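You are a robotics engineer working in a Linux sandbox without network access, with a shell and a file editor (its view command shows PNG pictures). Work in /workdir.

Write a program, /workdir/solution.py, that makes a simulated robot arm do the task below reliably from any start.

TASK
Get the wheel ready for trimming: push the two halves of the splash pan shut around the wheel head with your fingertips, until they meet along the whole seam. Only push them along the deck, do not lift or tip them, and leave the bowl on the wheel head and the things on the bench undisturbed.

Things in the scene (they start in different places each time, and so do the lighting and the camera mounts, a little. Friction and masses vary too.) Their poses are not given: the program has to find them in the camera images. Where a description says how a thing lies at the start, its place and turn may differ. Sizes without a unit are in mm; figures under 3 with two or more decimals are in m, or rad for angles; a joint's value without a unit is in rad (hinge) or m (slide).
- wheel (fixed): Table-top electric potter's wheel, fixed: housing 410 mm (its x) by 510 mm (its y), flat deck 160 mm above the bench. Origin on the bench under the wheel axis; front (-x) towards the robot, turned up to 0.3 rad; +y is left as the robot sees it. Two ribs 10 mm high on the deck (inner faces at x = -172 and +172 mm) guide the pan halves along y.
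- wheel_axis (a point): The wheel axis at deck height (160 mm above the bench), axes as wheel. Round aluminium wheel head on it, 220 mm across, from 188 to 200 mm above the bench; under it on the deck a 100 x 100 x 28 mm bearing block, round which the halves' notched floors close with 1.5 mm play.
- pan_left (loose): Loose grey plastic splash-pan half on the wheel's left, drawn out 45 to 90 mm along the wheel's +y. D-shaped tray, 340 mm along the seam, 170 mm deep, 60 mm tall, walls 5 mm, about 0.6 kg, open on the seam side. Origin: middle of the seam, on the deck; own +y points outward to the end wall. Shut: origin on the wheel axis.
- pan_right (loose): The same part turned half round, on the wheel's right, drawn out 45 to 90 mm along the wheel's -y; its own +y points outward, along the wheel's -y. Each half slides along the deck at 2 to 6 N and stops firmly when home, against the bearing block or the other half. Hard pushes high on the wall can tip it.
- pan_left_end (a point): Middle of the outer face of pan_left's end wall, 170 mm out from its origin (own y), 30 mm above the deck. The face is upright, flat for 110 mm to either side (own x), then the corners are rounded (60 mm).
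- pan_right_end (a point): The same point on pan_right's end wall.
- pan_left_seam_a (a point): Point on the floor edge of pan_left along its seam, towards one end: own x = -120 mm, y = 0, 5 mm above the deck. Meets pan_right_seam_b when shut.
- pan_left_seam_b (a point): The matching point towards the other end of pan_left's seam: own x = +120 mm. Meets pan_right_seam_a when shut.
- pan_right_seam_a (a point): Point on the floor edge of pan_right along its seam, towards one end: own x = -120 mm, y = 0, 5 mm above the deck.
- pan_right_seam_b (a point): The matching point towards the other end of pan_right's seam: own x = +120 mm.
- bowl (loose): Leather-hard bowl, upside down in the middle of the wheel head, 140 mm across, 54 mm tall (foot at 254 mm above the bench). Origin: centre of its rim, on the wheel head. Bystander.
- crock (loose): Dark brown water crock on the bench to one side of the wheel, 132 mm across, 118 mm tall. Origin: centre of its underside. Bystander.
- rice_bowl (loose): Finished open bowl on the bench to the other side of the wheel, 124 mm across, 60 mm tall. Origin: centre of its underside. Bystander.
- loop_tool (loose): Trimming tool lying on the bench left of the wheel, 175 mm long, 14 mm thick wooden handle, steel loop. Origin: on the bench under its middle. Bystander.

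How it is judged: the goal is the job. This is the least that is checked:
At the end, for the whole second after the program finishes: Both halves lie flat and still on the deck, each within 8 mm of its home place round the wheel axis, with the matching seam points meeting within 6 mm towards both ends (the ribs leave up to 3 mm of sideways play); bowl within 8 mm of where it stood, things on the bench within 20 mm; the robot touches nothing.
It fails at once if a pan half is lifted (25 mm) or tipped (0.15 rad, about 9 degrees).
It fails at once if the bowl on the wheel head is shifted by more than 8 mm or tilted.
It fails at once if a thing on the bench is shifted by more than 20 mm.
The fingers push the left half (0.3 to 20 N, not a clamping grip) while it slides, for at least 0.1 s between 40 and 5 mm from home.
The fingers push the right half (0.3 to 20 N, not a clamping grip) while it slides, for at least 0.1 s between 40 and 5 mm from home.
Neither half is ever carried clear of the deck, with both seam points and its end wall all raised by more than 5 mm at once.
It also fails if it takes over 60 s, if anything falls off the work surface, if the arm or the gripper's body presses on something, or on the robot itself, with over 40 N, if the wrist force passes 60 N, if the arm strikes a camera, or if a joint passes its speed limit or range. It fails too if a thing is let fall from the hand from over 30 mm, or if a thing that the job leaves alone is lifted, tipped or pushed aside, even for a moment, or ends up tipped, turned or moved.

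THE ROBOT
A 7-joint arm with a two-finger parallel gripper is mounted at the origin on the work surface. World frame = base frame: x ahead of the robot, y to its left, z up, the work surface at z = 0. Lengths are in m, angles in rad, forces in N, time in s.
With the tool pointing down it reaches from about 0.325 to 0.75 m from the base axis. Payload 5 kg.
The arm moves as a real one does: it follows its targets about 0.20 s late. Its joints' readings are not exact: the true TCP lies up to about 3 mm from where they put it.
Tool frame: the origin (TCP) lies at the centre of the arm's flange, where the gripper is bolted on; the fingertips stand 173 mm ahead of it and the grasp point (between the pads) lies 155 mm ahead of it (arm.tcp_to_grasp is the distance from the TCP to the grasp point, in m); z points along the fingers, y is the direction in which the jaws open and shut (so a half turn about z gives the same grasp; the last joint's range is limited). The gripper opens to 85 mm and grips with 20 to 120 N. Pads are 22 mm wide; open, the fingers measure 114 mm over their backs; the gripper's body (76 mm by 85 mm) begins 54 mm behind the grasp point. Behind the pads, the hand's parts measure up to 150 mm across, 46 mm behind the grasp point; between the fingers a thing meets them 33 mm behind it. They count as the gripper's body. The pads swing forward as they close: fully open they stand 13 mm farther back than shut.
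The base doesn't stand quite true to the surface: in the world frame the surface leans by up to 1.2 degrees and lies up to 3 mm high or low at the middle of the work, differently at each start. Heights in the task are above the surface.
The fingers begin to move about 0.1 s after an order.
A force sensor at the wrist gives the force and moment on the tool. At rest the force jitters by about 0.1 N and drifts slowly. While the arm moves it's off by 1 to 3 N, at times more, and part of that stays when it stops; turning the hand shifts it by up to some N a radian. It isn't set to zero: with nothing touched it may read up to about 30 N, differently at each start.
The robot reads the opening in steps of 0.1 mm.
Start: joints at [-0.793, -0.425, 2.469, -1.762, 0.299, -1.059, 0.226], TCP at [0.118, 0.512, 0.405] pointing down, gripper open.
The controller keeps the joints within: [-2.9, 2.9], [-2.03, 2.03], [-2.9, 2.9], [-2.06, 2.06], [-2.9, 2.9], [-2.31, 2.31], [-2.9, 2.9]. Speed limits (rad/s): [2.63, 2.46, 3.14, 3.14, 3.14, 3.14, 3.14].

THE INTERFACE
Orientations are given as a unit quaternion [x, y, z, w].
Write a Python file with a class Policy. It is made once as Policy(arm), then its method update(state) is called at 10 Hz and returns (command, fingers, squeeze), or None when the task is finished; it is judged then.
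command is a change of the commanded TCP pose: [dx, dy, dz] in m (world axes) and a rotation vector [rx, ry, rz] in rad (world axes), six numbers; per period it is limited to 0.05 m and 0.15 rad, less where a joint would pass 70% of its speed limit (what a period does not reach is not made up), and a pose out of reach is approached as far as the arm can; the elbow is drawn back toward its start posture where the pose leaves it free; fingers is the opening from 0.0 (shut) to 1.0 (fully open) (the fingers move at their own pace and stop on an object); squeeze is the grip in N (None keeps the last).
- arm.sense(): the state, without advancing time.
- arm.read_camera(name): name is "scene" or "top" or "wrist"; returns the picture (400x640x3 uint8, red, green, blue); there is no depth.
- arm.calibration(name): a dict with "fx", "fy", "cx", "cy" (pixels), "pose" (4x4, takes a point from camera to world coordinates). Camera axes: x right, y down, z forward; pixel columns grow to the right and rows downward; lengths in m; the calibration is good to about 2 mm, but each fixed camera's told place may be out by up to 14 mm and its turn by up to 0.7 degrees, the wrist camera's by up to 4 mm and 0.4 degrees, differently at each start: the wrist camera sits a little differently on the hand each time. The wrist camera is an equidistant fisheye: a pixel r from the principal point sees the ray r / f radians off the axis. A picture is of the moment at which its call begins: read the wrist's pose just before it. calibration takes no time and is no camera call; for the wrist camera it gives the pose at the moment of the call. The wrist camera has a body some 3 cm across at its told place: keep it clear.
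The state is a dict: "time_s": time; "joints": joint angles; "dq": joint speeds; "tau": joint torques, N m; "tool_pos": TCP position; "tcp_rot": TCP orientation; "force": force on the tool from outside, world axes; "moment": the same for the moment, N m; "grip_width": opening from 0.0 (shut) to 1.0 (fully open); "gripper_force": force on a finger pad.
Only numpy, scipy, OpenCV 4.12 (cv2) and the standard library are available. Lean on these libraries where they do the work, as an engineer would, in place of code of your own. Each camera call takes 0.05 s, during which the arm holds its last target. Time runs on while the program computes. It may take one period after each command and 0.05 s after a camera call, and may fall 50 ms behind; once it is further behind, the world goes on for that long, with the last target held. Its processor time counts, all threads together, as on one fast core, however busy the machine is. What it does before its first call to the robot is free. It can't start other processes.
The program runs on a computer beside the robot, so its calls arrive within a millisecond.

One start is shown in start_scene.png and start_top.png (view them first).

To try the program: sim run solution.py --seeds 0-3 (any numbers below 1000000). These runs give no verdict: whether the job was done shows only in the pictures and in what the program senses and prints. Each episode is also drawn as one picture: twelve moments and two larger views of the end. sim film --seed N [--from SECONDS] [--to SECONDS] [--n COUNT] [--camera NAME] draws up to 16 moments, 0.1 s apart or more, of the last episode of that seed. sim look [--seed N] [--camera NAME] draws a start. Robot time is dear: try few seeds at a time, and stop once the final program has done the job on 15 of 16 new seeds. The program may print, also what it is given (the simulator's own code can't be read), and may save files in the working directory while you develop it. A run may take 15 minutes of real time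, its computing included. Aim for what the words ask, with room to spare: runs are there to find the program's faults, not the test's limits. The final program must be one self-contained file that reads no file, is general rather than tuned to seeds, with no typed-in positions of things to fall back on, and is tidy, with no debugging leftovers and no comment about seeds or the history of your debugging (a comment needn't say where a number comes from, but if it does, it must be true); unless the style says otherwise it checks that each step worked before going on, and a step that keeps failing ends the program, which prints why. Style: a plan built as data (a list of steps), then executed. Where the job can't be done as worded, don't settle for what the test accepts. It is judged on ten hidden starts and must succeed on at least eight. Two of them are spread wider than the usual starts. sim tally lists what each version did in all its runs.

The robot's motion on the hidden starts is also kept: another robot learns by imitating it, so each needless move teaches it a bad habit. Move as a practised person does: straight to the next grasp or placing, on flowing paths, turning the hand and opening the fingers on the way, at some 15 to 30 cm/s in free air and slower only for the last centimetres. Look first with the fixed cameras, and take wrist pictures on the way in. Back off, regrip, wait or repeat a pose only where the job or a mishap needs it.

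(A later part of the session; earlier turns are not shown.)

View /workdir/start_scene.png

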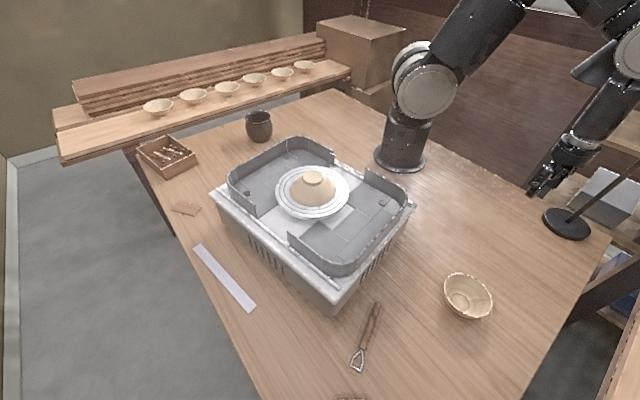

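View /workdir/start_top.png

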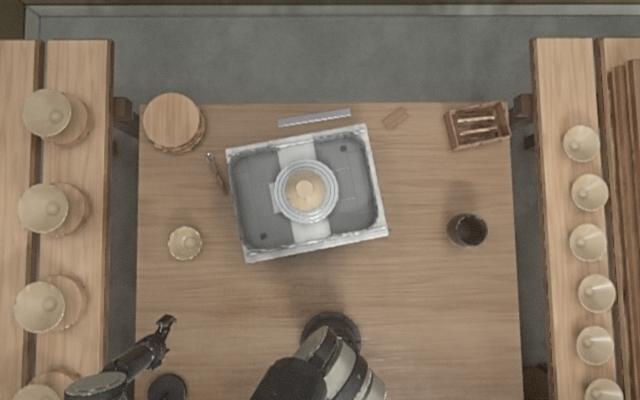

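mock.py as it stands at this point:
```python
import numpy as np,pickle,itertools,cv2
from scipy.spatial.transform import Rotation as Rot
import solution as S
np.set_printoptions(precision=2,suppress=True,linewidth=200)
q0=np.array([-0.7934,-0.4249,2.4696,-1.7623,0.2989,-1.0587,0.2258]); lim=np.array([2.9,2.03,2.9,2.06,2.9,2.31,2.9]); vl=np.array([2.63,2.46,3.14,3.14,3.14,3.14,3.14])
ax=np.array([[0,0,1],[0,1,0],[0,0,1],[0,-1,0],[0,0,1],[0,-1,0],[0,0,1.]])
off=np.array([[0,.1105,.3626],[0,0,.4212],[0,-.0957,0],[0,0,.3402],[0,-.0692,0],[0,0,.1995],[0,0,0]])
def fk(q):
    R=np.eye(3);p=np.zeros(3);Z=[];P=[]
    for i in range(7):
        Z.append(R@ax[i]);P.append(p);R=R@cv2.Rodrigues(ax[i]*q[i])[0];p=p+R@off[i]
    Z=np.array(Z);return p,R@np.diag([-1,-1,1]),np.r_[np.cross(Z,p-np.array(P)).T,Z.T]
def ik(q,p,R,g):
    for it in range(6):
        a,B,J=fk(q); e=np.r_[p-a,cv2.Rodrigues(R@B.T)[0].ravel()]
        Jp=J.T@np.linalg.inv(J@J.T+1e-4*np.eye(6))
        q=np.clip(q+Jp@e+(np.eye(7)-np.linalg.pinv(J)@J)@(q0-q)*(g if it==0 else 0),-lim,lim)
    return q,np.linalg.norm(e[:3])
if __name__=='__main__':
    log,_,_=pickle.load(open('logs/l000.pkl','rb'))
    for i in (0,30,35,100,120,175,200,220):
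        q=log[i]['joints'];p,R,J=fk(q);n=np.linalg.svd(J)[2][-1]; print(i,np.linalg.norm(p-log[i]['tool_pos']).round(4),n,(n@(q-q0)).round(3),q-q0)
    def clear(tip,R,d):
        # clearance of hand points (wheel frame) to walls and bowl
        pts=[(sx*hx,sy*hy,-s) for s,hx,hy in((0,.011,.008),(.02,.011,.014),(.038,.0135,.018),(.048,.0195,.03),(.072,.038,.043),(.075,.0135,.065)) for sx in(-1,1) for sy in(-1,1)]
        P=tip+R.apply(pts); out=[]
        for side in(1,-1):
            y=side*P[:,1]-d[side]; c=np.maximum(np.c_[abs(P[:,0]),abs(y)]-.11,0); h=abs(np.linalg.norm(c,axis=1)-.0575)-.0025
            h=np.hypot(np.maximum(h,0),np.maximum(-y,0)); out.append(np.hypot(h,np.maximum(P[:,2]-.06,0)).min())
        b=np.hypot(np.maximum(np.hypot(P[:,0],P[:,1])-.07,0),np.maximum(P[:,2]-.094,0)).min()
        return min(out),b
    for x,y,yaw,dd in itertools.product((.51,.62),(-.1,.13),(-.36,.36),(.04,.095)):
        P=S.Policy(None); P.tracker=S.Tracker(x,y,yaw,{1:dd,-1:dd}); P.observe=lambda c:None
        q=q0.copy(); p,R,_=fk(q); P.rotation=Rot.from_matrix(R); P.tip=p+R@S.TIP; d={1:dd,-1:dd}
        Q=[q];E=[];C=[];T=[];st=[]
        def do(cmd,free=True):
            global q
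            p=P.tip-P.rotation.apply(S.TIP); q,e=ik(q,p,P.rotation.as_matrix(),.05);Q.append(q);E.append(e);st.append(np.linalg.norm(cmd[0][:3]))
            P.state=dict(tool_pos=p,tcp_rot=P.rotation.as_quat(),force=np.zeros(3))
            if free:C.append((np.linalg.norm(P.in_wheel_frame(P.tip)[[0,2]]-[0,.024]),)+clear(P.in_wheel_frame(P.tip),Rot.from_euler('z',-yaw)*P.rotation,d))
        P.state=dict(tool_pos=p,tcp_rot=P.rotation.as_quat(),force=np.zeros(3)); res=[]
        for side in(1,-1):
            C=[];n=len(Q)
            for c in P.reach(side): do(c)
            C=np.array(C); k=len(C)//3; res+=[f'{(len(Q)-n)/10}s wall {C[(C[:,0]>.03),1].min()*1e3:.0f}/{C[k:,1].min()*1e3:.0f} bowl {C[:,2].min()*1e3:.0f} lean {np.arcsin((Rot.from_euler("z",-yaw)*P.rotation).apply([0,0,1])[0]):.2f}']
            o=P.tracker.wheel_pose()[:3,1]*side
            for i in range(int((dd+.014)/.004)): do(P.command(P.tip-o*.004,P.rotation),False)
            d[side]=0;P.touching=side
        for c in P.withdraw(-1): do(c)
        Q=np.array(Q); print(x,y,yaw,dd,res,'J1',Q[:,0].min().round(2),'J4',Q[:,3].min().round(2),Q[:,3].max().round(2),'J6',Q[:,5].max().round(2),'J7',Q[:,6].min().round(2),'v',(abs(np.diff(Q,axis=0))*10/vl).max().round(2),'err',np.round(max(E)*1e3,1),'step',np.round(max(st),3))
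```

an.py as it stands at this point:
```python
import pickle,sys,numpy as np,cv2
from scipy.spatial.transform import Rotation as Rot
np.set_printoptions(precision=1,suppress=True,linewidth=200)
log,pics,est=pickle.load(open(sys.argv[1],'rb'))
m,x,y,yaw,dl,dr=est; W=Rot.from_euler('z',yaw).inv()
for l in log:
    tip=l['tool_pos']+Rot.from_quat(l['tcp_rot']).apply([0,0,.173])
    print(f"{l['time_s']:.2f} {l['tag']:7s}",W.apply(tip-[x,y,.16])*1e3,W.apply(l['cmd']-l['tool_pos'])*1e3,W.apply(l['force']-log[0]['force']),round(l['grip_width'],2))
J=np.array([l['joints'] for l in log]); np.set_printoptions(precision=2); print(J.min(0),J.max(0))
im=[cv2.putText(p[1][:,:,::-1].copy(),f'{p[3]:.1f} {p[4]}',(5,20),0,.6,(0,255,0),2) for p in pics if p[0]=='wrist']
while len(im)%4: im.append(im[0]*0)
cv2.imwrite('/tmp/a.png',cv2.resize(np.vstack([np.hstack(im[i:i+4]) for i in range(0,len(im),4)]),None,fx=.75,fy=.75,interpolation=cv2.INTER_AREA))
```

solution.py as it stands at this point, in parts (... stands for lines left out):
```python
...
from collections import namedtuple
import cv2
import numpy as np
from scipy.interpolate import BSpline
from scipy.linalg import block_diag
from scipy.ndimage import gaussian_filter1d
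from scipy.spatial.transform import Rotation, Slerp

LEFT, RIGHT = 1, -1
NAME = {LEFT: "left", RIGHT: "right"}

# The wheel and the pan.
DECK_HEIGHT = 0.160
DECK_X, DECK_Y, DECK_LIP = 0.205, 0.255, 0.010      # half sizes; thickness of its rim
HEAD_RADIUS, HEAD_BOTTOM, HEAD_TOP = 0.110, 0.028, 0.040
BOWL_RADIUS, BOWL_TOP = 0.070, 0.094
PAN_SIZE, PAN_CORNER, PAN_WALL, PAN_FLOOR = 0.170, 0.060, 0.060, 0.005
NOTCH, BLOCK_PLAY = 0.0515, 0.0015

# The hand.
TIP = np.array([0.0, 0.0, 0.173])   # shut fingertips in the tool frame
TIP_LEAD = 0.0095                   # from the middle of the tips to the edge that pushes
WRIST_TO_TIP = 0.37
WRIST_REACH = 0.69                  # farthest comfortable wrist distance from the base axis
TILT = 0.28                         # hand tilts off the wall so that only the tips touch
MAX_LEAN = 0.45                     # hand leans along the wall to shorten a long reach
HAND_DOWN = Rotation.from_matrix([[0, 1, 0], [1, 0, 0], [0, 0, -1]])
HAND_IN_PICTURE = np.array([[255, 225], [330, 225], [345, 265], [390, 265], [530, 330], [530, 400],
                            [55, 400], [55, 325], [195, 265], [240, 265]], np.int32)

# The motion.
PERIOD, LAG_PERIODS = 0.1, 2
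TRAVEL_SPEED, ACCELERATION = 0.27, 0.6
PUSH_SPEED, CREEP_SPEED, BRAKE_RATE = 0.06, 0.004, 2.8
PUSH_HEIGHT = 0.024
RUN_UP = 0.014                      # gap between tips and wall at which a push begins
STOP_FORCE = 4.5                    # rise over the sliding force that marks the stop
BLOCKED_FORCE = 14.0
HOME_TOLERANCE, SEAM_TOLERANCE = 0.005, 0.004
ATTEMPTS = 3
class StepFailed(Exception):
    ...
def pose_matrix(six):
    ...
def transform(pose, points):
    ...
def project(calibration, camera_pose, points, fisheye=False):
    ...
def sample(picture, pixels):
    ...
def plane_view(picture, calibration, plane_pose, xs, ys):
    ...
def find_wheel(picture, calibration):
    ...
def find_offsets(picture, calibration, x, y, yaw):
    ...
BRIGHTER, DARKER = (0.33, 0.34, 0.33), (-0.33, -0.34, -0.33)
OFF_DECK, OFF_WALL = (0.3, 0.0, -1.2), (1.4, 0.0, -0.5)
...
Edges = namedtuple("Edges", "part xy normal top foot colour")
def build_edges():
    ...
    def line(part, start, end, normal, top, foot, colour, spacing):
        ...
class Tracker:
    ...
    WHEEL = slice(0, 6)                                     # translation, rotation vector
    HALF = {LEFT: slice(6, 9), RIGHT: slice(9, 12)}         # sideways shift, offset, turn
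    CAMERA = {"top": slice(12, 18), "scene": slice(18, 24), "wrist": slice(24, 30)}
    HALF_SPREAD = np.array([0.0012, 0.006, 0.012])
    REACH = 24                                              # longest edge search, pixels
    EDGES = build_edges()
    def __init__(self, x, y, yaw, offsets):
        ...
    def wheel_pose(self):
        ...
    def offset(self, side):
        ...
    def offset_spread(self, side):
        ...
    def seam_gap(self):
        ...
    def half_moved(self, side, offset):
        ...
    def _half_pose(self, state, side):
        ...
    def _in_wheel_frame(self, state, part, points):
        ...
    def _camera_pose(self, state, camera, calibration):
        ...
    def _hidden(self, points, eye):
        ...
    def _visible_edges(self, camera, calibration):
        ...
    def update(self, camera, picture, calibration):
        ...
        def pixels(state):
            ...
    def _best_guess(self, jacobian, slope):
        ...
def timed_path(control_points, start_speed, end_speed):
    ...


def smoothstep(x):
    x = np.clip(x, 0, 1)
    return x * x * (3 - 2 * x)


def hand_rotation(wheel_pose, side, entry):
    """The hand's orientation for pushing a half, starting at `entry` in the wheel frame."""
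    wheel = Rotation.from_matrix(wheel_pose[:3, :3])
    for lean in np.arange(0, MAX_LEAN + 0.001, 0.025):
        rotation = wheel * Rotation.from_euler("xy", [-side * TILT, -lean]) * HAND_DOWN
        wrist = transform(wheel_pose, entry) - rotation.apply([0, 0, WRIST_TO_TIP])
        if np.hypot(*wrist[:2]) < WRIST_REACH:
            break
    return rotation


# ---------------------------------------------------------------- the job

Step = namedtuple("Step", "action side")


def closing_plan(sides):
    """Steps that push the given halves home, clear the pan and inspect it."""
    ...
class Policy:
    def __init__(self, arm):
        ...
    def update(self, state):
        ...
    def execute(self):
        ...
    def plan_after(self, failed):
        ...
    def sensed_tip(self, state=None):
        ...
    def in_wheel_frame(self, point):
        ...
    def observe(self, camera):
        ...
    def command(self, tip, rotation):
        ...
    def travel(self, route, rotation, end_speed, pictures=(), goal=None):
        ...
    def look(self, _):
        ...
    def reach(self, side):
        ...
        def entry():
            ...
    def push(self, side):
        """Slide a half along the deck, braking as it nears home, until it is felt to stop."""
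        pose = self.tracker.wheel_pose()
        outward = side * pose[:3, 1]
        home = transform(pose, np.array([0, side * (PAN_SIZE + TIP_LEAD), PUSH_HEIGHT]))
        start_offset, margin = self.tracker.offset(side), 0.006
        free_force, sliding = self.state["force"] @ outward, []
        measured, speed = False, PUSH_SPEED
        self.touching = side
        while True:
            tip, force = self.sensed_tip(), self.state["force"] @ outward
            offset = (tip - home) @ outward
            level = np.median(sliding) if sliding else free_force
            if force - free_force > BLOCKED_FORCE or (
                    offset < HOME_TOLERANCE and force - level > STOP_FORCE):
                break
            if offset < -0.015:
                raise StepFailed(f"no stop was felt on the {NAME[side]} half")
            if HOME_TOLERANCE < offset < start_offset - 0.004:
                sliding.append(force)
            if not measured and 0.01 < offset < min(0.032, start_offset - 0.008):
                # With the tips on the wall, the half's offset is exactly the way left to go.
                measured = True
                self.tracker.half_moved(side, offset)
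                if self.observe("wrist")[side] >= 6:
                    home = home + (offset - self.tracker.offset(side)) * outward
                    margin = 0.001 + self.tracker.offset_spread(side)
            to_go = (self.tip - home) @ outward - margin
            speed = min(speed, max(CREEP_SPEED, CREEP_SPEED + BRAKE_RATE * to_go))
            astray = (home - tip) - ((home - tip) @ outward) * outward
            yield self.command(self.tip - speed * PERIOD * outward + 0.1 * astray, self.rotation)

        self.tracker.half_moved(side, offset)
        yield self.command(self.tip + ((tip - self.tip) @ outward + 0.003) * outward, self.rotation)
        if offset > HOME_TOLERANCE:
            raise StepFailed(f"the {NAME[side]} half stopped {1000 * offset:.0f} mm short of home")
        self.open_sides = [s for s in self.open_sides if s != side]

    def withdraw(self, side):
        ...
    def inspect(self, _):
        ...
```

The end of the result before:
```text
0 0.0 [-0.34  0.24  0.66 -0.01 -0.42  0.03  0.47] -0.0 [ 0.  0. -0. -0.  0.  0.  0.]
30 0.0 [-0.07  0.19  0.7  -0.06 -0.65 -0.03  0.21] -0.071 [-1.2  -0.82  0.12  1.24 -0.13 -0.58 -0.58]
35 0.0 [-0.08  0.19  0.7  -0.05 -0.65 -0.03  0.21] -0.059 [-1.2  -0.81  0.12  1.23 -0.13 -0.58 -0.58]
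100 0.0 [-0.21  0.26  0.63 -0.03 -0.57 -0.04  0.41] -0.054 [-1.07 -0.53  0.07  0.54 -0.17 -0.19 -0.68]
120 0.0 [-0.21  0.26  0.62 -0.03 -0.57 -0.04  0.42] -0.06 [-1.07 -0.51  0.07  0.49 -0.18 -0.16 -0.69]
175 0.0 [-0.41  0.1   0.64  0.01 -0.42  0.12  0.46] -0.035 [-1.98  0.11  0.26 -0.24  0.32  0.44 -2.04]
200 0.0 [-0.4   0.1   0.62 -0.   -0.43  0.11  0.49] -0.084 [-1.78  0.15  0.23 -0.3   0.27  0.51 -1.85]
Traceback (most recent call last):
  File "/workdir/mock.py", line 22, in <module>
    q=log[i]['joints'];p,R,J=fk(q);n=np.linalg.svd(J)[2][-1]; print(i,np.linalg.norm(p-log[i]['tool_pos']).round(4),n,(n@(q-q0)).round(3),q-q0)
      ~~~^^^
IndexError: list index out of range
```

```bash
cd /workdir; sed -i 's/,200,220)/,200)/; s/as_matrix(),.05)/as_matrix(),.3)/' mock.py; OMP_NUM_THREADS=1 python3 mock.py | tail -16
```

```text
0 0.0 [-0.34  0.24  0.66 -0.01 -0.42  0.03  0.47] -0.0 [ 0.  0. -0. -0.  0.  0.  0.]
30 0.0 [-0.07  0.19  0.7  -0.06 -0.65 -0.03  0.21] -0.071 [-1.2  -0.82  0.12  1.24 -0.13 -0.58 -0.58]
35 0.0 [-0.08  0.19  0.7  -0.05 -0.65 -0.03  0.21] -0.059 [-1.2  -0.81  0.12  1.23 -0.13 -0.58 -0.58]
100 0.0 [-0.21  0.26  0.63 -0.03 -0.57 -0.04  0.41] -0.054 [-1.07 -0.53  0.07  0.54 -0.17 -0.19 -0.68]
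120 0.0 [-0.21  0.26  0.62 -0.03 -0.57 -0.04  0.42] -0.06 [-1.07 -0.51  0.07  0.49 -0.18 -0.16 -0.69]
175 0.0 [-0.41  0.1   0.64  0.01 -0.42  0.12  0.46] -0.035 [-1.98  0.11  0.26 -0.24  0.32  0.44 -2.04]
200 0.0 [-0.4   0.1   0.62 -0.   -0.43  0.11  0.49] -0.084 [-1.78  0.15  0.23 -0.3   0.27  0.51 -1.85]
Traceback (most recent call last):
  File "/workdir/mock.py", line 49, in <module>
    for c in P.withdraw(-1): do(c)
                             ~~^^^
  File "/workdir/mock.py", line 40, in do
    if free:C.append((np.linalg.norm(P.in_wheel_frame(P.tip)[[0,2]]-[0,.024]),)+clear(P.in_wheel_frame(P.tip),Rot.from_euler('z',-yaw)*P.rotation,d))
            ^^^^^^^^
AttributeError: 'numpy.ndarray' object has no attribute 'append'
```

```bash
cd /workdir; sed -i 's/do(c)$/do(c)/; s/for c in P.withdraw(-1): do(c)/for c in P.withdraw(-1): do(c,False)/' mock.py; OMP_NUM_THREADS=1 python3 mock.py | tail -16
```

```text
0.51 -0.1 -0.36 0.04 ['2.8s wall 48/13 bowl 151 lean 0.00', '2.8s wall 21/13 bowl 50 lean 0.00'] J1 -2.9 J4 -1.9 -1.22 J6 -1.04 J7 -2.15 v 0.43 err 99.2 step 0.034
0.51 -0.1 -0.36 0.095 ['2.8s wall 46/13 bowl 205 lean 0.05', '3.0s wall 20/13 bowl 49 lean -0.00'] J1 -2.9 J4 -1.85 -1.09 J6 -1.05 J7 -2.28 v 0.46 err 154.0 step 0.033
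0.51 -0.1 0.36 0.04 ['2.3s wall 130/13 bowl 151 lean -0.00', '2.8s wall 21/13 bowl 49 lean 0.34'] J1 -1.67 J4 -2.06 -1.21 J6 -0.88 J7 -1.99 v 0.38 err 86.0 step 0.034
0.51 -0.1 0.36 0.095 ['2.1s wall 129/13 bowl 205 lean -0.00', '3.0s wall 20/13 bowl 49 lean 0.43'] J1 -1.72 J4 -2.06 -0.99 J6 -0.88 J7 -2.17 v 0.38 err 86.1 step 0.033
0.51 0.13 -0.36 0.04 ['2.4s wall 43/13 bowl 148 lean 0.43', '2.8s wall 19/13 bowl 47 lean -0.00'] J1 -2.02 J4 -2.06 -1.09 J6 -0.8 J7 -1.06 v 0.95 err 107.2 step 0.034
0.51 0.13 -0.36 0.095 ['2.5s wall 43/13 bowl 203 lean 0.43', '3.0s wall 18/13 bowl 47 lean -0.00'] J1 -2.03 J4 -2.06 -0.7 J6 -0.79 J7 -1.53 v 1.27 err 96.1 step 0.033
0.51 0.13 0.36 0.04 ['1.8s wall 59/13 bowl 151 lean -0.00', '2.8s wall 21/13 bowl 50 lean -0.00'] J1 -2.88 J4 -1.79 -1.09 J6 -1.06 J7 -2.03 v 0.45 err 0.0 step 0.034
0.51 0.13 0.36 0.095 ['1.6s wall 57/13 bowl 205 lean -0.00', '3.0s wall 20/13 bowl 50 lean -0.00'] J1 -2.9 J4 -1.77 -0.91 J6 -1.06 J7 -2.12 v 0.44 err 41.0 step 0.033
0.62 -0.1 -0.36 0.04 ['3.1s wall 46/13 bowl 149 lean 0.29', '2.8s wall 19/13 bowl 48 lean -0.00'] J1 -2.9 J4 -1.87 -1.15 J6 -1.05 J7 -1.99 v 0.37 err 132.7 step 0.034
0.62 -0.1 -0.36 0.095 ['3.1s wall 44/13 bowl 203 lean 0.43', '3.0s wall 18/13 bowl 47 lean -0.00'] J1 -2.9 J4 -1.83 -1.14 J6 -0.84 J7 -2.1 v 0.42 err 185.4 step 0.033
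0.62 -0.1 0.36 0.04 ['2.6s wall 70/13 bowl 151 lean -0.00', '2.8s wall 21/13 bowl 49 lean 0.43'] J1 -2.9 J4 -1.98 -0.77 J6 -0.93 J7 -2.74 v 0.5 err 282.1 step 0.034
0.62 -0.1 0.36 0.095 ['2.4s wall 70/13 bowl 205 lean -0.00', '3.0s wall 20/13 bowl 49 lean 0.43'] J1 -2.9 J4 -1.92 -0.67 J6 -0.93 J7 -2.74 v 0.47 err 368.2 step 0.033
0.62 0.13 -0.36 0.04 ['2.8s wall 43/13 bowl 148 lean 0.43', '2.8s wall 19/13 bowl 47 lean -0.00'] J1 -2.68 J4 -1.76 -0.34 J6 -0.9 J7 -1.51 v 0.37 err 0.0 step 0.034
0.62 0.13 -0.36 0.095 ['2.9s wall 43/13 bowl 203 lean 0.43', '3.0s wall 18/13 bowl 47 lean -0.00'] J1 -2.79 J4 -1.76 1.11 J6 -0.9 J7 -1.61 v 4.79 err 82.3 step 0.033
0.62 0.13 0.36 0.04 ['2.1s wall 60/13 bowl 151 lean -0.00', '2.8s wall 21/13 bowl 49 lean 0.26'] J1 -2.9 J4 -1.77 -0.93 J6 -1.05 J7 -2.19 v 0.37 err 41.8 step 0.034
0.62 0.13 0.36 0.095 ['2.0s wall 56/13 bowl 205 lean 0.02', '3.0s wall 20/13 bowl 49 lean 0.38'] J1 -2.9 J4 -1.76 -0.94 J6 -0.89 J7 -2.42 v 0.4 err 95.9 step 0.033
```

```bash
cd /workdir; python3 - <<'E'
s=open('solution.py').read()
a=s.index('def hand_rotation'); b=s.index('# ---------------------------------------------------------------- the job')
s=s[:a]+'''def hand_rotation(wheel_pose, side, entry):
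    """The hand's orientation for a push from `entry`: as little lean as the arm's reach allows."""
    wheel = Rotation.from_matrix(wheel_pose[:3, :3])
    ends = transform(wheel_pose, np.array([entry, [0, side * PAN_SIZE, PUSH_HEIGHT]]))
    leans = np.linspace(-MAX_LEAN, MAX_LEAN, 45)
    rotations = wheel * Rotation.from_euler("xy", [(-side * TILT, -lean) for lean in leans]) * HAND_DOWN
    wrists = ends[:, None] - rotations.apply([0, 0, WRIST_TO_TIP])
    distance = np.hypot(wrists[..., 0], wrists[..., 1])
    strain = abs(distance - np.clip(distance, *WRIST_REACH)).max(0)
    return rotations[int(np.argmin(strain + 0.02 * abs(leans)))]


'''+s[b:]
s=s.replace("WRIST_REACH = 0.69                  # farthest comfortable wrist distance from the base axis","WRIST_REACH = 0.49, 0.69            # comfortable wrist distances from the base axis")
s=s.replace("MAX_LEAN = 0.45                     # hand leans along the wall to shorten a long reach","MAX_LEAN = 0.5                      # hand leans along the wall to keep the wrist in reach")
s=s.replace("to_go = (self.tip - home) @ outward - margin","to_go = (tip + self.tip - self.recent_tips[0] - home) @ outward - margin")
s=s.replace("DECK_LIP = 0.205, 0.255, 0.010","DECK_LIP = 0.205, 0.255, 0.007")
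open('solution.py','w').write(s)
E
cat > mk.sh <<'E'
#!/bin/bash
# builds traced.py = solution.py + logging
cat solution.py - > traced.py <<'X'

import pickle, os, time
_Base = Policy
class Policy(_Base):
    def __init__(s, arm):
        s.log=[]; s.pics=[]; s.tag=''; s.ev=[]
        super().__init__(arm)
        upd=Tracker.update
        def traced(T,cam,pic,cal):
            before=(T.state.copy(),T.cov.copy()); r=upd(T,cam,pic,cal)
            s.pics.append((cam,pic,cal,s.state['time_s'],s.tag,before,T.state.copy(),r,s.sensed_tip())); return r
        Tracker.update=traced
        for n in ('look','reach','push','withdraw','inspect'):
            def w(side,f=getattr(s,n),n=n):
                s.tag=f'{n}{side}'; return f(side)
            setattr(s,n,w)
    def update(s,st):
        r=super().update(st)
        s.log.append(dict(st,tip=s.tip.copy(),rot=s.rotation.as_quat(),tag=s.tag,cmd=r and r[0]))
        if r is None:
            n=f'/workdir/logs/t{len(os.listdir("/workdir/logs")):03d}.pkl'; print(n)
            pickle.dump((s.log,s.pics,s.tracker.state),open(n,'wb'))
        return r
X
E
chmod +x mk.sh; ./mk.sh; cat > an.py <<'E'
import pickle,sys,numpy as np,cv2
from scipy.spatial.transform import Rotation as Rot
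import solution as S
np.set_printoptions(precision=1,suppress=True,linewidth=220)
log,pics,est=pickle.load(open(sys.argv[1],'rb'))
W=np.linalg.inv(S.pose_matrix(est[:6]))
for i,l in enumerate(log):
    R=Rot.from_quat(l['tcp_rot']); tip=l['tool_pos']+R.apply([0,0,.173]); o=log[max(i-3,0)]
    print(f"{l['time_s']:.2f} {l['tag']:10s}",S.transform(W,tip)*1e3,W[:3,:3]@(o['tip']-tip)*1e3,f"{(Rot.from_quat(o['rot'])*R.inv()).magnitude():.3f}",W[:3,:3]@(l['force']-log[0]['force']),' '.join(f'{v:.2f}' for v in l['joints']))
for p in pics: print(f'{p[3]:.1f}',p[0],p[4],list(p[7].values()),p[5][0][[7,10]]*1e3,p[6][:12]*1e3)
E
sim run traced.py --seeds 10; python3 an.py $(ls logs/t* | tail -1)
```

```text
seed 10: ran (14.35 s, 0.1 s of it while the program computed)
  peaks (forces smoothed over 0.04 s; joint_speed as a share of its limit): {'wrist_N': 8.67, 'joint_speed': 0.37}
  printed:
    pan shut: seam gap 0.0 mm
    /workdir/logs/t001.pkl
seed 10 drawn, picture: /workdir/pics/film_14_10.png
1 run
0.00 reach1     [-546.4  398.4   58.9] [ 3.7 -1.1  0.2] 0.000 [0. 0. 0.] -0.79 -0.42 2.47 -1.76 0.30 -1.06 0.23
0.30 reach1     [-546.4  398.4   58.9] [ 3.7 -1.1  0.2] 0.000 [-0.1 -0.  -0.1] -0.79 -0.42 2.47 -1.76 0.30 -1.06 0.23
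0.40 reach1     [-545.6  398.    59. ] [ 2.9 -0.7  0.1] 0.001 [-0.6 -0.1  0.1] -0.79 -0.42 2.47 -1.76 0.30 -1.06 0.22
0.50 reach1     [-540.9  396.5   59. ] [-1.7  0.8  0.1] 0.003 [-0.4 -0.   1. ] -0.80 -0.42 2.47 -1.77 0.30 -1.06 0.22
0.60 reach1     [-531.4  393.8   59.4] [-3.5  1.2  0. ] 0.004 [-0.9  0.3  0.3] -0.81 -0.41 2.47 -1.78 0.29 -1.06 0.20
0.70 reach1     [-516.4  389.9   60.4] [-4.4  1.  -0.3] 0.003 [ 0.5  0.5 -0.8] -0.83 -0.40 2.46 -1.79 0.29 -1.06 0.18
0.80 reach1     [-496.3  385.2   61.8] [-4.6 -0.  -0.9] 0.002 [-1.5 -0.1 -1.2] -0.86 -0.39 2.46 -1.79 0.28 -1.06 0.15
0.90 reach1     [-472.7  379.    63.1] [-3.3 -0.7 -1.3] 0.002 [-0.6  0.9 -0.3] -0.90 -0.39 2.46 -1.80 0.27 -1.07 0.11
1.00 reach1     [-446.7  371.6   64. ] [-3.4 -0.4 -1.3] 0.003 [ 0.7 -0.6 -0.7] -0.95 -0.39 2.46 -1.80 0.27 -1.08 0.07
1.10 reach1     [-420.7  364.9   64.9] [-3.4 -0.5 -1.6] 0.005 [ 0.7  0.2 -0.5] -1.00 -0.40 2.46 -1.79 0.26 -1.09 0.03
1.20 reach1     [-394.8  358.4   65.3] [-3.4 -0.6 -1.5] 0.005 [-0.2  0.9 -0.5] -1.06 -0.42 2.47 -1.77 0.26 -1.11 -0.02
1.30 reach1     [-368.8  351.8   65.5] [-3.4 -0.5 -1.4] 0.006 [1.5 0.4 0.9] -1.12 -0.44 2.47 -1.75 0.25 -1.12 -0.06
1.40 reach1     [-342.6  345.5   65.5] [-3.5 -0.4 -1.3] 0.006 [-0.9 -0.7 -0.3] -1.18 -0.47 2.48 -1.72 0.25 -1.14 -0.10
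1.50 reach1     [-316.4  339.4   65.4] [-3.6 -0.3 -1.3] 0.006 [ 0.4 -0.5 -0.1] -1.24 -0.50 2.49 -1.69 0.24 -1.16 -0.15
1.60 reach1     [-290.2  333.6   65. ] [-3.6 -0.2 -1.3] 0.006 [-0.3 -0.8 -0.3] -1.29 -0.53 2.49 -1.65 0.24 -1.18 -0.19
1.70 reach1     [-264.   328.    64.4] [-3.6 -0.1 -1.3] 0.006 [ 0.4 -0.5  1.2] -1.35 -0.57 2.50 -1.62 0.23 -1.20 -0.23
1.85 reach1     [-227.1  319.4   62.2] [-14.2   3.3   0.1] 0.012 [ 0.3 -0.4 -0.2] -1.44 -0.62 2.51 -1.56 0.22 -1.22 -0.27
1.95 reach1     [-207.   314.7   60.7] [-8.   3.1  0.3] 0.008 [-1.3  0.4 -0.5] -1.48 -0.65 2.52 -1.53 0.21 -1.24 -0.30
2.05 reach1     [-185.   311.1   59.7] [-4.4  0.1 -1.3] 0.005 [-0.3  0.8 -0.1] -1.53 -0.68 2.52 -1.49 0.20 -1.25 -0.33
2.15 reach1     [-160.2  306.3   57.8] [-3.3 -0.7 -2. ] 0.007 [1.3 0.  0.4] -1.58 -0.71 2.53 -1.44 0.20 -1.26 -0.36
2.25 reach1     [-134.2  301.1   54.7] [-3.3 -0.3 -1.8] 0.007 [0.6 0.2 0.2] -1.64 -0.75 2.54 -1.39 0.19 -1.27 -0.39
2.40 reach1     [-97.6 292.5  48.4] [-13.7   3.9   1.3] 0.009 [ 0.7 -0.1 -0.6] -1.72 -0.81 2.55 -1.32 0.18 -1.29 -0.43
2.50 reach1     [-77.6 288.8  45.1] [-7.6  3.2  0.7] 0.006 [0.6 0.2 0.9] -1.76 -0.84 2.56 -1.27 0.18 -1.30 -0.46
2.60 reach1     [-56.  286.1  41.8] [-3.6  0.9 -0.8] 0.006 [0.7 0.  0.4] -1.81 -0.88 2.57 -1.22 0.18 -1.31 -0.48
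2.70 reach1     [-34.2 279.   36. ] [-1.   2.2 -0.7] 0.006 [ 0.7  0.1 -0.3] -1.86 -0.91 2.57 -1.18 0.17 -1.31 -0.51
2.80 reach1     [-17.  268.3  29. ] [0.3 6.1 0.5] 0.009 [ 0.3  0.9 -1.1] -1.90 -0.93 2.58 -1.16 0.17 -1.31 -0.53
2.90 push1      [ -6.  259.   23.8] [0.6 7.1 1.2] 0.010 [ 1.3 -0.3 -1.2] -1.92 -0.94 2.58 -1.16 0.17 -1.30 -0.55
3.00 push1      [ -2.1 252.5  22.2] [ 1.5  3.4 -0. ] 0.006 [ 0.7  0.1 -0.9] -1.92 -0.94 2.58 -1.17 0.17 -1.28 -0.56
3.10 push1      [ -1.5 248.4  23.1] [ 1.7 -1.3 -1.6] 0.003 [-0.2 -0.6 -0.1] -1.92 -0.92 2.58 -1.19 0.17 -1.27 -0.57
3.20 push1      [ -0.6 243.4  24.3] [ 1.4 -2.4 -3. ] 0.007 [ 0.  -0.6  0. ] -1.92 -0.91 2.58 -1.22 0.16 -1.25 -0.58
3.30 push1      [  0.2 236.8  23.7] [ 0.8 -1.8 -2.5] 0.006 [-0.9  0.1 -0.2] -1.92 -0.90 2.58 -1.24 0.16 -1.24 -0.58
3.40 push1      [  0.7 230.1  22. ] [ 0.5 -1.1 -1. ] 0.003 [0.4 2.1 1.8] -1.92 -0.90 2.57 -1.26 0.16 -1.23 -0.59
3.50 push1      [  0.8 223.3  20.6] [ 0.4 -0.2  0.1] 0.001 [-0.1  1.9  1.4] -1.92 -0.89 2.57 -1.28 0.16 -1.21 -0.59
3.60 push1      [  0.9 216.9  20.3] [0.2 0.1 0.2] 0.001 [0.2 2.  1.7] -1.92 -0.88 2.57 -1.30 0.16 -1.20 -0.60
3.70 push1      [  0.9 210.9  20.6] [ 0.1  0.1 -0.1] 0.000 [-0.3  1.2  0. ] -1.92 -0.87 2.57 -1.32 0.16 -1.19 -0.60
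3.85 push1      [  0.8 203.2  21.2] [ 0.1  1.8 -0.7] 0.002 [ 0.3  0.2 -1.1] -1.92 -0.86 2.56 -1.35 0.15 -1.18 -0.61
3.95 push1      [  0.9 199.6  21.3] [-0.  -0.1 -0.6] 0.002 [0.6 1.8 0. ] -1.92 -0.85 2.56 -1.36 0.15 -1.17 -0.61
4.05 push1      [  0.8 196.2  21. ] [-0.1 -0.8 -0.3] 0.001 [0.3 2.1 1.5] -1.92 -0.85 2.56 -1.37 0.15 -1.16 -0.62
4.15 push1      [  0.7 193.3  20.7] [-0.1 -0.4 -0. ] 0.000 [0.1 2.3 1.9] -1.92 -0.85 2.56 -1.38 0.15 -1.16 -0.62
4.25 push1      [  0.6 191.   20.7] [-0.  -0.4  0. ] 0.000 [0.  2.2 1.9] -1.92 -0.84 2.56 -1.39 0.15 -1.15 -0.62
4.35 push1      [  0.4 189.3  20.8] [ 0.  -0.5 -0.1] 0.000 [-0.   1.6 -0.2] -1.92 -0.84 2.55 -1.39 0.15 -1.15 -0.62
4.45 push1      [  0.3 188.   20.9] [ 0.  -0.4 -0.1] 0.000 [ 0.1  0.7 -1. ] -1.91 -0.84 2.55 -1.40 0.15 -1.15 -0.62
4.55 push1      [  0.3 187.   21. ] [ 0.  -0.3 -0.1] 0.000 [ 0.1  0.8 -1.3] -1.91 -0.84 2.55 -1.40 0.15 -1.15 -0.63
4.65 push1      [  0.3 186.2  21. ] [-0.1 -0.2 -0. ] 0.000 [-0.   0.6 -1.6] -1.91 -0.84 2.55 -1.40 0.15 -1.14 -0.63
4.75 push1      [  0.3 185.7  21.1] [-0.1 -0.1 -0.1] 0.001 [-0.2  0.9 -1.8] -1.91 -0.84 2.55 -1.40 0.15 -1.14 -0.63
4.85 push1      [  0.4 185.2  21.2] [-0.2 -0.  -0.1] 0.001 [-0.1  1.  -1.6] -1.91 -0.84 2.55 -1.41 0.15 -1.14 -0.63
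4.95 push1      [  0.3 184.8  21.2] [-0.2 -0.1 -0.2] 0.001 [ 0.2  1.1 -1.7] -1.91 -0.84 2.55 -1.41 0.15 -1.14 -0.63
5.05 push1      [  0.2 184.4  21.3] [-0.1 -0.1 -0.2] 0.000 [ 0.2  0.9 -1.7] -1.91 -0.83 2.55 -1.41 0.15 -1.14 -0.63
5.15 push1      [  0.1 184.2  21.3] [-0.1 -0.3 -0.1] 0.001 [ 0.4  2.5 -2. ] -1.91 -0.83 2.55 -1.41 0.15 -1.14 -0.63
5.25 push1      [  0.1 184.1  21.3] [-0.1 -0.6 -0.1] 0.001 [ 1.2  4.7 -2.3] -1.91 -0.83 2.55 -1.41 0.15 -1.14 -0.63
5.35 push1      [  0.1 184.1  21.3] [-0.1 -0.9 -0.1] 0.002 [ 1.7  6.7 -2.7] -1.91 -0.83 2.55 -1.41 0.15 -1.14 -0.63
5.45 reach-1    [  0.1 184.1  21.3] [-0.1 -1.3 -0.1] 0.002 [ 2.4  6.4 -3.5] -1.91 -0.83 2.55 -1.41 0.15 -1.14 -0.63
5.55 reach-1    [ -0.2 184.8  21.8] [ 0.1 -2.4 -0.6] 0.002 [-0.4 -0.8 -0.8] -1.91 -0.83 2.55 -1.41 0.16 -1.14 -0.63
5.65 reach-1    [ -0.1 189.5  24. ] [ 0.1 -2.5 -2.8] 0.002 [ 0.  -0.3 -0.3] -1.91 -0.84 2.55 -1.39 0.16 -1.15 -0.63
5.75 reach-1    [ -0.3 196.   27.8] [ 0.2 -1.1 -3.3] 0.001 [ 0.1 -0.1 -1.2] -1.91 -0.84 2.55 -1.37 0.16 -1.18 -0.62
5.85 reach-1    [ -0.8 200.8  35.3] [ 0.7  0.9 -2.3] 0.004 [ 0.8 -0.3 -1.1] -1.91 -0.84 2.54 -1.34 0.16 -1.20 -0.62
5.95 reach-1    [ -1.4 202.5  48. ] [ 1.2  2.2 -0.9] 0.005 [-0.   0.7 -1.2] -1.91 -0.83 2.54 -1.32 0.16 -1.24 -0.63
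6.05 reach-1    [ -1.2 199.4  65.3] [0.9 3.  0.4] 0.005 [-0.5  1.2  0.1] -1.91 -0.81 2.53 -1.31 0.15 -1.26 -0.64
6.15 reach-1    [ -0.5 192.   84.6] [0.2 2.2 0.7] 0.003 [ 0.3 -1.2 -0.7] -1.92 -0.77 2.52 -1.31 0.15 -1.28 -0.66
6.25 reach-1    [ -0.2 179.1 101.8] [-0.3  2.2  0. ] 0.006 [ 1.2 -0.3 -0.1] -1.92 -0.72 2.51 -1.33 0.15 -1.29 -0.68
6.35 reach-1    [ -0.7 160.1 115.5] [0.2 2.8 0.1] 0.007 [ 0.6  0.2 -1.4] -1.93 -0.67 2.50 -1.36 0.14 -1.29 -0.71
6.45 reach-1    [ -0.6 138.1 126.4] [0. 1. 0.] 0.007 [-0.1 -0.6  1.2] -1.94 -0.61 2.49 -1.41 0.14 -1.28 -0.75
6.55 reach-1    [ -0.5 113.9 134.7] [-0.1  0.1 -1. ] 0.008 [-1.1 -0.2 -1. ] -1.96 -0.55 2.48 -1.45 0.14 -1.26 -0.79
6.65 reach-1    [ -0.1  88.4 140.6] [-0.5 -0.1 -2. ] 0.008 [ 0.2  0.1 -1.3] -1.99 -0.49 2.48 -1.50 0.14 -1.24 -0.83
6.75 reach-1    [ -0.2  62.7 144.3] [-0.5 -0.5 -2.4] 0.010 [-0.7  0.5 -0.6] -2.02 -0.45 2.48 -1.53 0.15 -1.22 -0.88
6.85 reach-1    [  0.   36.3 146.9] [-0.7 -0.2 -2.8] 0.009 [-0.6  0.1  1.2] -2.07 -0.40 2.48 -1.56 0.17 -1.21 -0.94
6.95 reach-1    [ -0.   10.2 148.2] [-0.7 -0.3 -2.9] 0.010 [ 0.2 -0.   0.4] -2.13 -0.37 2.48 -1.58 0.19 -1.20 -1.01
7.10 reach-1    [  0.4 -27.8 148.9] [-1.1 11.5 -3.2] 0.022 [-0.4 -0.9 -1. ] -2.23 -0.35 2.50 -1.58 0.23 -1.20 -1.11
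7.20 reach-1    [  0.1 -47.7 148.1] [-0.8  5.3 -2.7] 0.014 [ 0.2 -0.4 -1.3] -2.29 -0.35 2.51 -1.58 0.27 -1.20 -1.18
7.30 reach-1    [ -0.1 -69.2 147.3] [-0.4  0.5 -2.6] 0.010 [ 0.1 -0.8 -0.6] -2.37 -0.35 2.52 -1.57 0.31 -1.21 -1.26
7.40 reach-1    [  0.2 -94.9 146. ] [-0.7 -0.  -2.9] 0.007 [-0.7  1.4  0.5] -2.46 -0.37 2.54 -1.54 0.35 -1.23 -1.35
7.50 reach-1    [   0.5 -122.   143.6] [-0.9  0.9 -2.8] 0.004 [-0.5  1.1  1.2] -2.56 -0.39 2.56 -1.52 0.40 -1.25 -1.43
7.60 reach-1    [   0.7 -148.7  139.7] [-1.   1.6 -2.3] 0.004 [-0.   0.3  1.2] -2.66 -0.43 2.57 -1.48 0.44 -1.27 -1.51
7.75 reach-1    [   0.2 -186.   130. ] [-0.5 13.3  2.1] 0.009 [ 0.8 -1.9  1. ] -2.79 -0.48 2.60 -1.44 0.49 -1.30 -1.62
7.85 reach-1    [  -0.4 -203.4  123.6] [0.2 5.8 0.7] 0.007 [0.2 0.1 0.5] -2.84 -0.52 2.59 -1.41 0.54 -1.31 -1.69
7.95 reach-1    [  -0.4 -220.9  115.4] [ 0.1  0.3 -2.1] 0.011 [-0.7 -1.5  1.1] -2.87 -0.57 2.53 -1.39 0.61 -1.33 -1.78
8.05 reach-1    [  -0.6 -237.8  101.2] [ 0.4  0.3 -1.8] 0.011 [ 0.  -1.3  0.3] -2.89 -0.64 2.45 -1.38 0.69 -1.35 -1.88
8.15 reach-1    [  -0.6 -249.6   81.5] [ 0.4 -0.5  0.2] 0.008 [-0.8  1.9  0.2] -2.89 -0.71 2.38 -1.38 0.77 -1.36 -1.97
8.25 reach-1    [  -1.5 -255.6   60.2] [ 1.3 -1.6  2. ] 0.011 [-1.6 -0.2  0.6] -2.89 -0.78 2.33 -1.39 0.83 -1.36 -2.04
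8.35 reach-1    [  -2.1 -256.8   42.8] [ 1.9 -1.4  2.3] 0.014 [-0.5 -0.6 -0.2] -2.89 -0.82 2.31 -1.41 0.87 -1.34 -2.08
8.45 push-1     [  -1.8 -252.8   32.7] [ 1.6 -1.4  0.1] 0.009 [-0.2 -0.5 -1.1] -2.89 -0.83 2.31 -1.43 0.89 -1.32 -2.10
8.55 push-1     [  -0.4 -244.9   29.2] [ 0.2 -1.5 -3.8] 0.003 [-0.3 -0.2 -0.6] -2.87 -0.83 2.31 -1.44 0.90 -1.30 -2.10
8.65 push-1     [   1.1 -236.6   28.1] [-1.2 -1.7 -5.2] 0.007 [-0.7  0.   1. ] -2.85 -0.83 2.31 -1.46 0.91 -1.29 -2.11
8.75 push-1     [   1.4 -229.8   26.3] [-1.4 -2.5 -4.4] 0.008 [-0.4 -0.2 -0.6] -2.84 -0.82 2.31 -1.47 0.92 -1.28 -2.10
8.85 push-1     [   0.9 -224.3   23.9] [-0.8 -2.  -2.7] 0.006 [-0.8  0.3 -0.6] -2.83 -0.83 2.30 -1.48 0.92 -1.28 -2.10
8.95 push-1     [   0.3 -219.3   22. ] [-0.3 -1.  -1.3] 0.002 [-0.6 -3.1  2.2] -2.81 -0.83 2.30 -1.49 0.92 -1.27 -2.09
9.05 push-1     [  -0.2 -213.9   20.7] [-0.  -0.4 -0.3] 0.000 [-0.1 -1.6  1.4] -2.80 -0.83 2.30 -1.50 0.92 -1.27 -2.09
9.15 push-1     [  -0.4 -207.8   20.3] [ 0.1 -0.4  0. ] 0.001 [-0.1 -1.1  2. ] -2.78 -0.82 2.30 -1.50 0.93 -1.26 -2.08
9.30 push-1     [  -0.2 -199.5   20.8] [-0.1 -2.8 -0.5] 0.001 [-0.  -1.  -1.5] -2.77 -0.82 2.29 -1.51 0.93 -1.26 -2.07
9.40 push-1     [  -0.2 -195.7   21.1] [-0.2 -1.5 -0.5] 0.001 [-0.2 -1.3 -1. ] -2.76 -0.82 2.29 -1.52 0.93 -1.25 -2.07
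9.50 push-1     [  -0.3 -192.3   21.1] [-0.   0.1 -0.3] 0.001 [-0.1 -1.6 -1.3] -2.75 -0.81 2.29 -1.52 0.93 -1.25 -2.06
9.60 push-1     [  -0.4 -188.9   21.1] [ 0.   0.1 -0.1] 0.000 [-0.2 -0.8 -1.2] -2.74 -0.81 2.29 -1.53 0.93 -1.25 -2.06
9.70 push-1     [  -0.3 -186.    21.2] [ 0.  -0.1 -0. ] 0.000 [-0.4 -0.9 -1. ] -2.73 -0.81 2.29 -1.53 0.93 -1.25 -2.06
9.80 push-1     [  -0.1 -183.6   21.6] [-0.2 -0.  -0.2] 0.001 [-0.6 -1.5 -0.6] -2.73 -0.81 2.29 -1.53 0.93 -1.24 -2.05
9.90 push-1     [   0.  -182.1   22. ] [-0.3  0.2 -0.5] 0.002 [-0.3 -0.8 -0.9] -2.73 -0.81 2.29 -1.53 0.93 -1.24 -2.05
10.00 push-1     [  -0.1 -180.8   22.1] [-0.2  0.2 -0.4] 0.001 [-0.6 -0.9 -1.1] -2.72 -0.80 2.29 -1.53 0.93 -1.24 -2.05
10.10 push-1     [  -0.2 -179.8   22.1] [-0.1  0.  -0.3] 0.001 [-0.5 -1.  -0.9] -2.72 -0.80 2.29 -1.53 0.93 -1.24 -2.04
10.20 push-1     [  -0.2 -179.1   22.1] [-0.   0.  -0.2] 0.001 [-0.3 -1.  -1.1] -2.72 -0.80 2.30 -1.54 0.92 -1.24 -2.04
10.30 push-1     [  -0.3 -178.5   22.2] [-0.  -0.  -0.2] 0.001 [-0.2 -0.9 -0.8] -2.72 -0.80 2.30 -1.54 0.92 -1.23 -2.04
10.40 push-1     [  -0.3 -178.1   22.2] [-0.  -0.1 -0.2] 0.001 [ 0.3 -1.1 -1.3] -2.72 -0.79 2.30 -1.54 0.92 -1.23 -2.03
10.50 push-1     [  -0.2 -177.6   22.3] [-0.  -0.1 -0.2] 0.000 [ 0.3 -1.4 -1.6] -2.72 -0.79 2.30 -1.54 0.92 -1.23 -2.03
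10.60 push-1     [  -0.3 -177.2   22.4] [-0.  -0.1 -0.2] 0.000 [ 0.3 -1.3 -1.6] -2.72 -0.79 2.31 -1.54 0.91 -1.23 -2.03
10.70 push-1     [  -0.2 -176.8   22.4] [-0.  -0.2 -0.1] 0.000 [ 0.1 -1.3 -1.6] -2.72 -0.79 2.31 -1.54 0.91 -1.23 -2.03
10.80 push-1     [  -0.2 -176.3   22.5] [ 0.  -0.2 -0.1] 0.000 [ 0.3 -1.4 -0.9] -2.72 -0.79 2.31 -1.54 0.91 -1.23 -2.02
10.90 push-1     [  -0.2 -175.9   22.5] [ 0.  -0.2 -0.1] 0.000 [ 0.2 -1.4 -1.2] -2.72 -0.78 2.32 -1.54 0.91 -1.22 -2.02
11.00 push-1     [  -0.3 -175.6   22.6] [ 0.1 -0.1 -0.1] 0.000 [-0.2 -2.2 -1.9] -2.72 -0.78 2.32 -1.54 0.90 -1.22 -2.02
11.10 push-1     [  -0.3 -175.2   22.6] [ 0.1 -0.1 -0.1] 0.000 [-0.4 -2.3 -1.9] -2.72 -0.78 2.32 -1.54 0.90 -1.22 -2.02
11.20 push-1     [  -0.3 -174.8   22.6] [ 0.1 -0.2 -0.1] 0.000 [-0.3 -2.3 -2.2] -2.72 -0.78 2.32 -1.54 0.90 -1.22 -2.01
11.30 push-1     [  -0.2 -174.4   22.7] [ 0.1 -0.2 -0.1] 0.000 [-0.3 -2.5 -2.4] -2.72 -0.78 2.33 -1.54 0.90 -1.22 -2.01
11.40 push-1     [  -0.2 -174.    22.7] [ 0.  -0.2 -0.1] 0.000 [-0.3 -2.3 -2.4] -2.72 -0.77 2.33 -1.54 0.89 -1.22 -2.01
11.50 push-1     [  -0.2 -173.6   22.7] [ 0.  -0.2 -0.1] 0.000 [-0.2 -2.5 -2.2] -2.72 -0.77 2.33 -1.54 0.89 -1.21 -2.00
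11.60 push-1     [  -0.2 -173.1   22.8] [ 0.  -0.2 -0.1] 0.000 [-0.1 -2.6 -2.2] -2.72 -0.77 2.34 -1.54 0.89 -1.21 -2.00
11.70 push-1     [  -0.2 -173.    22.7] [ 0.   0.1 -0.1] 0.000 [-0.3 -5.9 -2.5] -2.72 -0.77 2.34 -1.54 0.89 -1.21 -2.00
11.80 withdraw-1 [  -0.2 -172.9   22.8] [ 0.1  0.3 -0.1] 0.001 [-0.8 -8.7 -2.3] -2.72 -0.77 2.34 -1.54 0.88 -1.21 -2.00
11.90 withdraw-1 [  -0.5 -173.1   22.7] [ 0.3  0.9 -0.1] 0.002 [-0.3 -1.4 -1.4] -2.72 -0.77 2.34 -1.54 0.88 -1.21 -2.00
12.00 withdraw-1 [  -0.3 -175.6   24.1] [ 0.2 -0.4 -1.4] 0.003 [ 0.3  0.2 -0.7] -2.73 -0.76 2.35 -1.54 0.88 -1.21 -2.00
12.10 withdraw-1 [  -0.6 -181.3   28.8] [ 0.5 -1.  -2.7] 0.004 [ 0.4  0.2 -0.6] -2.74 -0.76 2.35 -1.53 0.87 -1.23 -2.00
12.20 withdraw-1 [  -0.8 -187.4   38.8] [ 0.7 -0.5 -3.5] 0.004 [ 1.2 -1.1  0. ] -2.75 -0.75 2.34 -1.51 0.86 -1.25 -1.99
12.30 withdraw-1 [  -0.4 -191.4   54.6] [ 0.3 -0.1 -4.2] 0.004 [-0.1 -0.8 -1.1] -2.75 -0.73 2.32 -1.49 0.84 -1.28 -1.97
12.40 withdraw-1 [   0.1 -192.7   74. ] [-0.3  0.1 -3.2] 0.004 [-0.7 -0.5  0.7] -2.75 -0.71 2.30 -1.46 0.83 -1.32 -1.95
12.50 withdraw-1 [   0.5 -191.8   93.3] [-0.8  0.4 -1.1] 0.005 [-0.9 -0.7  0.7] -2.74 -0.69 2.29 -1.44 0.81 -1.36 -1.93
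12.60 withdraw-1 [   0.7 -190.   109.2] [-1.   0.4 -0.4] 0.006 [-0.4  0.4  0.5] -2.73 -0.67 2.28 -1.41 0.80 -1.39 -1.91
12.70 inspectNone [   0.5 -188.   120.1] [-0.8  0.3  0.5] 0.005 [ 0.6 -0.2  0.3] -2.72 -0.66 2.27 -1.40 0.79 -1.41 -1.89
12.80 inspectNone [   0.2 -186.5  125.7] [-0.5  0.   1.9] 0.003 [0.7 0.6 0.4] -2.72 -0.65 2.27 -1.39 0.78 -1.42 -1.88
12.90 inspectNone [  -0.2 -186.4  127.9] [-0.1  0.4  2.1] 0.000 [0.1 0.3 0.4] -2.72 -0.65 2.27 -1.38 0.78 -1.43 -1.87
0.0 top lookNone [176, 30, 44] [55. 42.] [ 570.8   11.9  159.3    5.     8.7 -215.9    0.3   51.5    1.7    0.5   45.5   -2.3]
0.0 scene lookNone [89, 67, 45] [51.5 45.5] [ 569.9   14.4  159.    10.4    9.5 -217.9    0.7   52.1    3.3    0.9   45.1   -1.7]
1.7 wrist reach1 [26, 40, 1] [52.1 45.1] [ 567.2    9.8  156.7   10.    15.7 -215.6    0.5   52.2    4.2    0.8   45.1   -3. ]
2.2 wrist reach1 [21, 26, 0] [52.2 45.1] [ 566.3    9.1  156.8    9.7   15.6 -215.6    0.4   52.4    4.3    0.8   45.    -2.9]
3.7 wrist push1 [45, 22, 0] [30.3 45. ] [ 566.4    8.2  156.6    9.8   15.8 -212.6   -0.    26.2    3.3    0.8   45.    -3.7]
7.0 wrist reach-1 [23, 18, 11] [-0.6 45. ] [ 566.9    7.8  157.2    9.    17.1 -212.4    0.2    2.4   -2.9    0.7   44.9   -1.9]
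7.6 wrist reach-1 [22, 10, 15] [ 2.4 44.9] [ 566.7    8.1  158.5    8.2   16.7 -211.7    0.2    1.8   -2.5    0.7   45.1   -1.3]
9.2 wrist push-1 [23, 0, 16] [ 1.8 28.7] [ 566.7    8.   159.6    7.9   16.9 -211.6    0.2    1.4   -2.8   -0.2   30.5    6.7]
12.9 wrist inspectNone [33, 2, 34] [ 1.4 -4.3] [ 566.7    8.1  159.6    7.8   17.  -211.6    0.1    1.4   -0.2   -0.1   -6.7    1.9]
12.9 scene inspectNone [116, 34, 32] [ 1.4 -6.7] [ 566.7    7.9  159.6    8.1   17.9 -211.8    0.4    4.5   -2.3   -0.2   -6.6    2.1]
12.9 top inspectNone [149, 22, 19] [ 4.5 -6.6] [ 566.8    7.7  159.7    8.4   18.4 -211.9    0.6    4.6   -3.1   -0.    -6.1    2.7]
```

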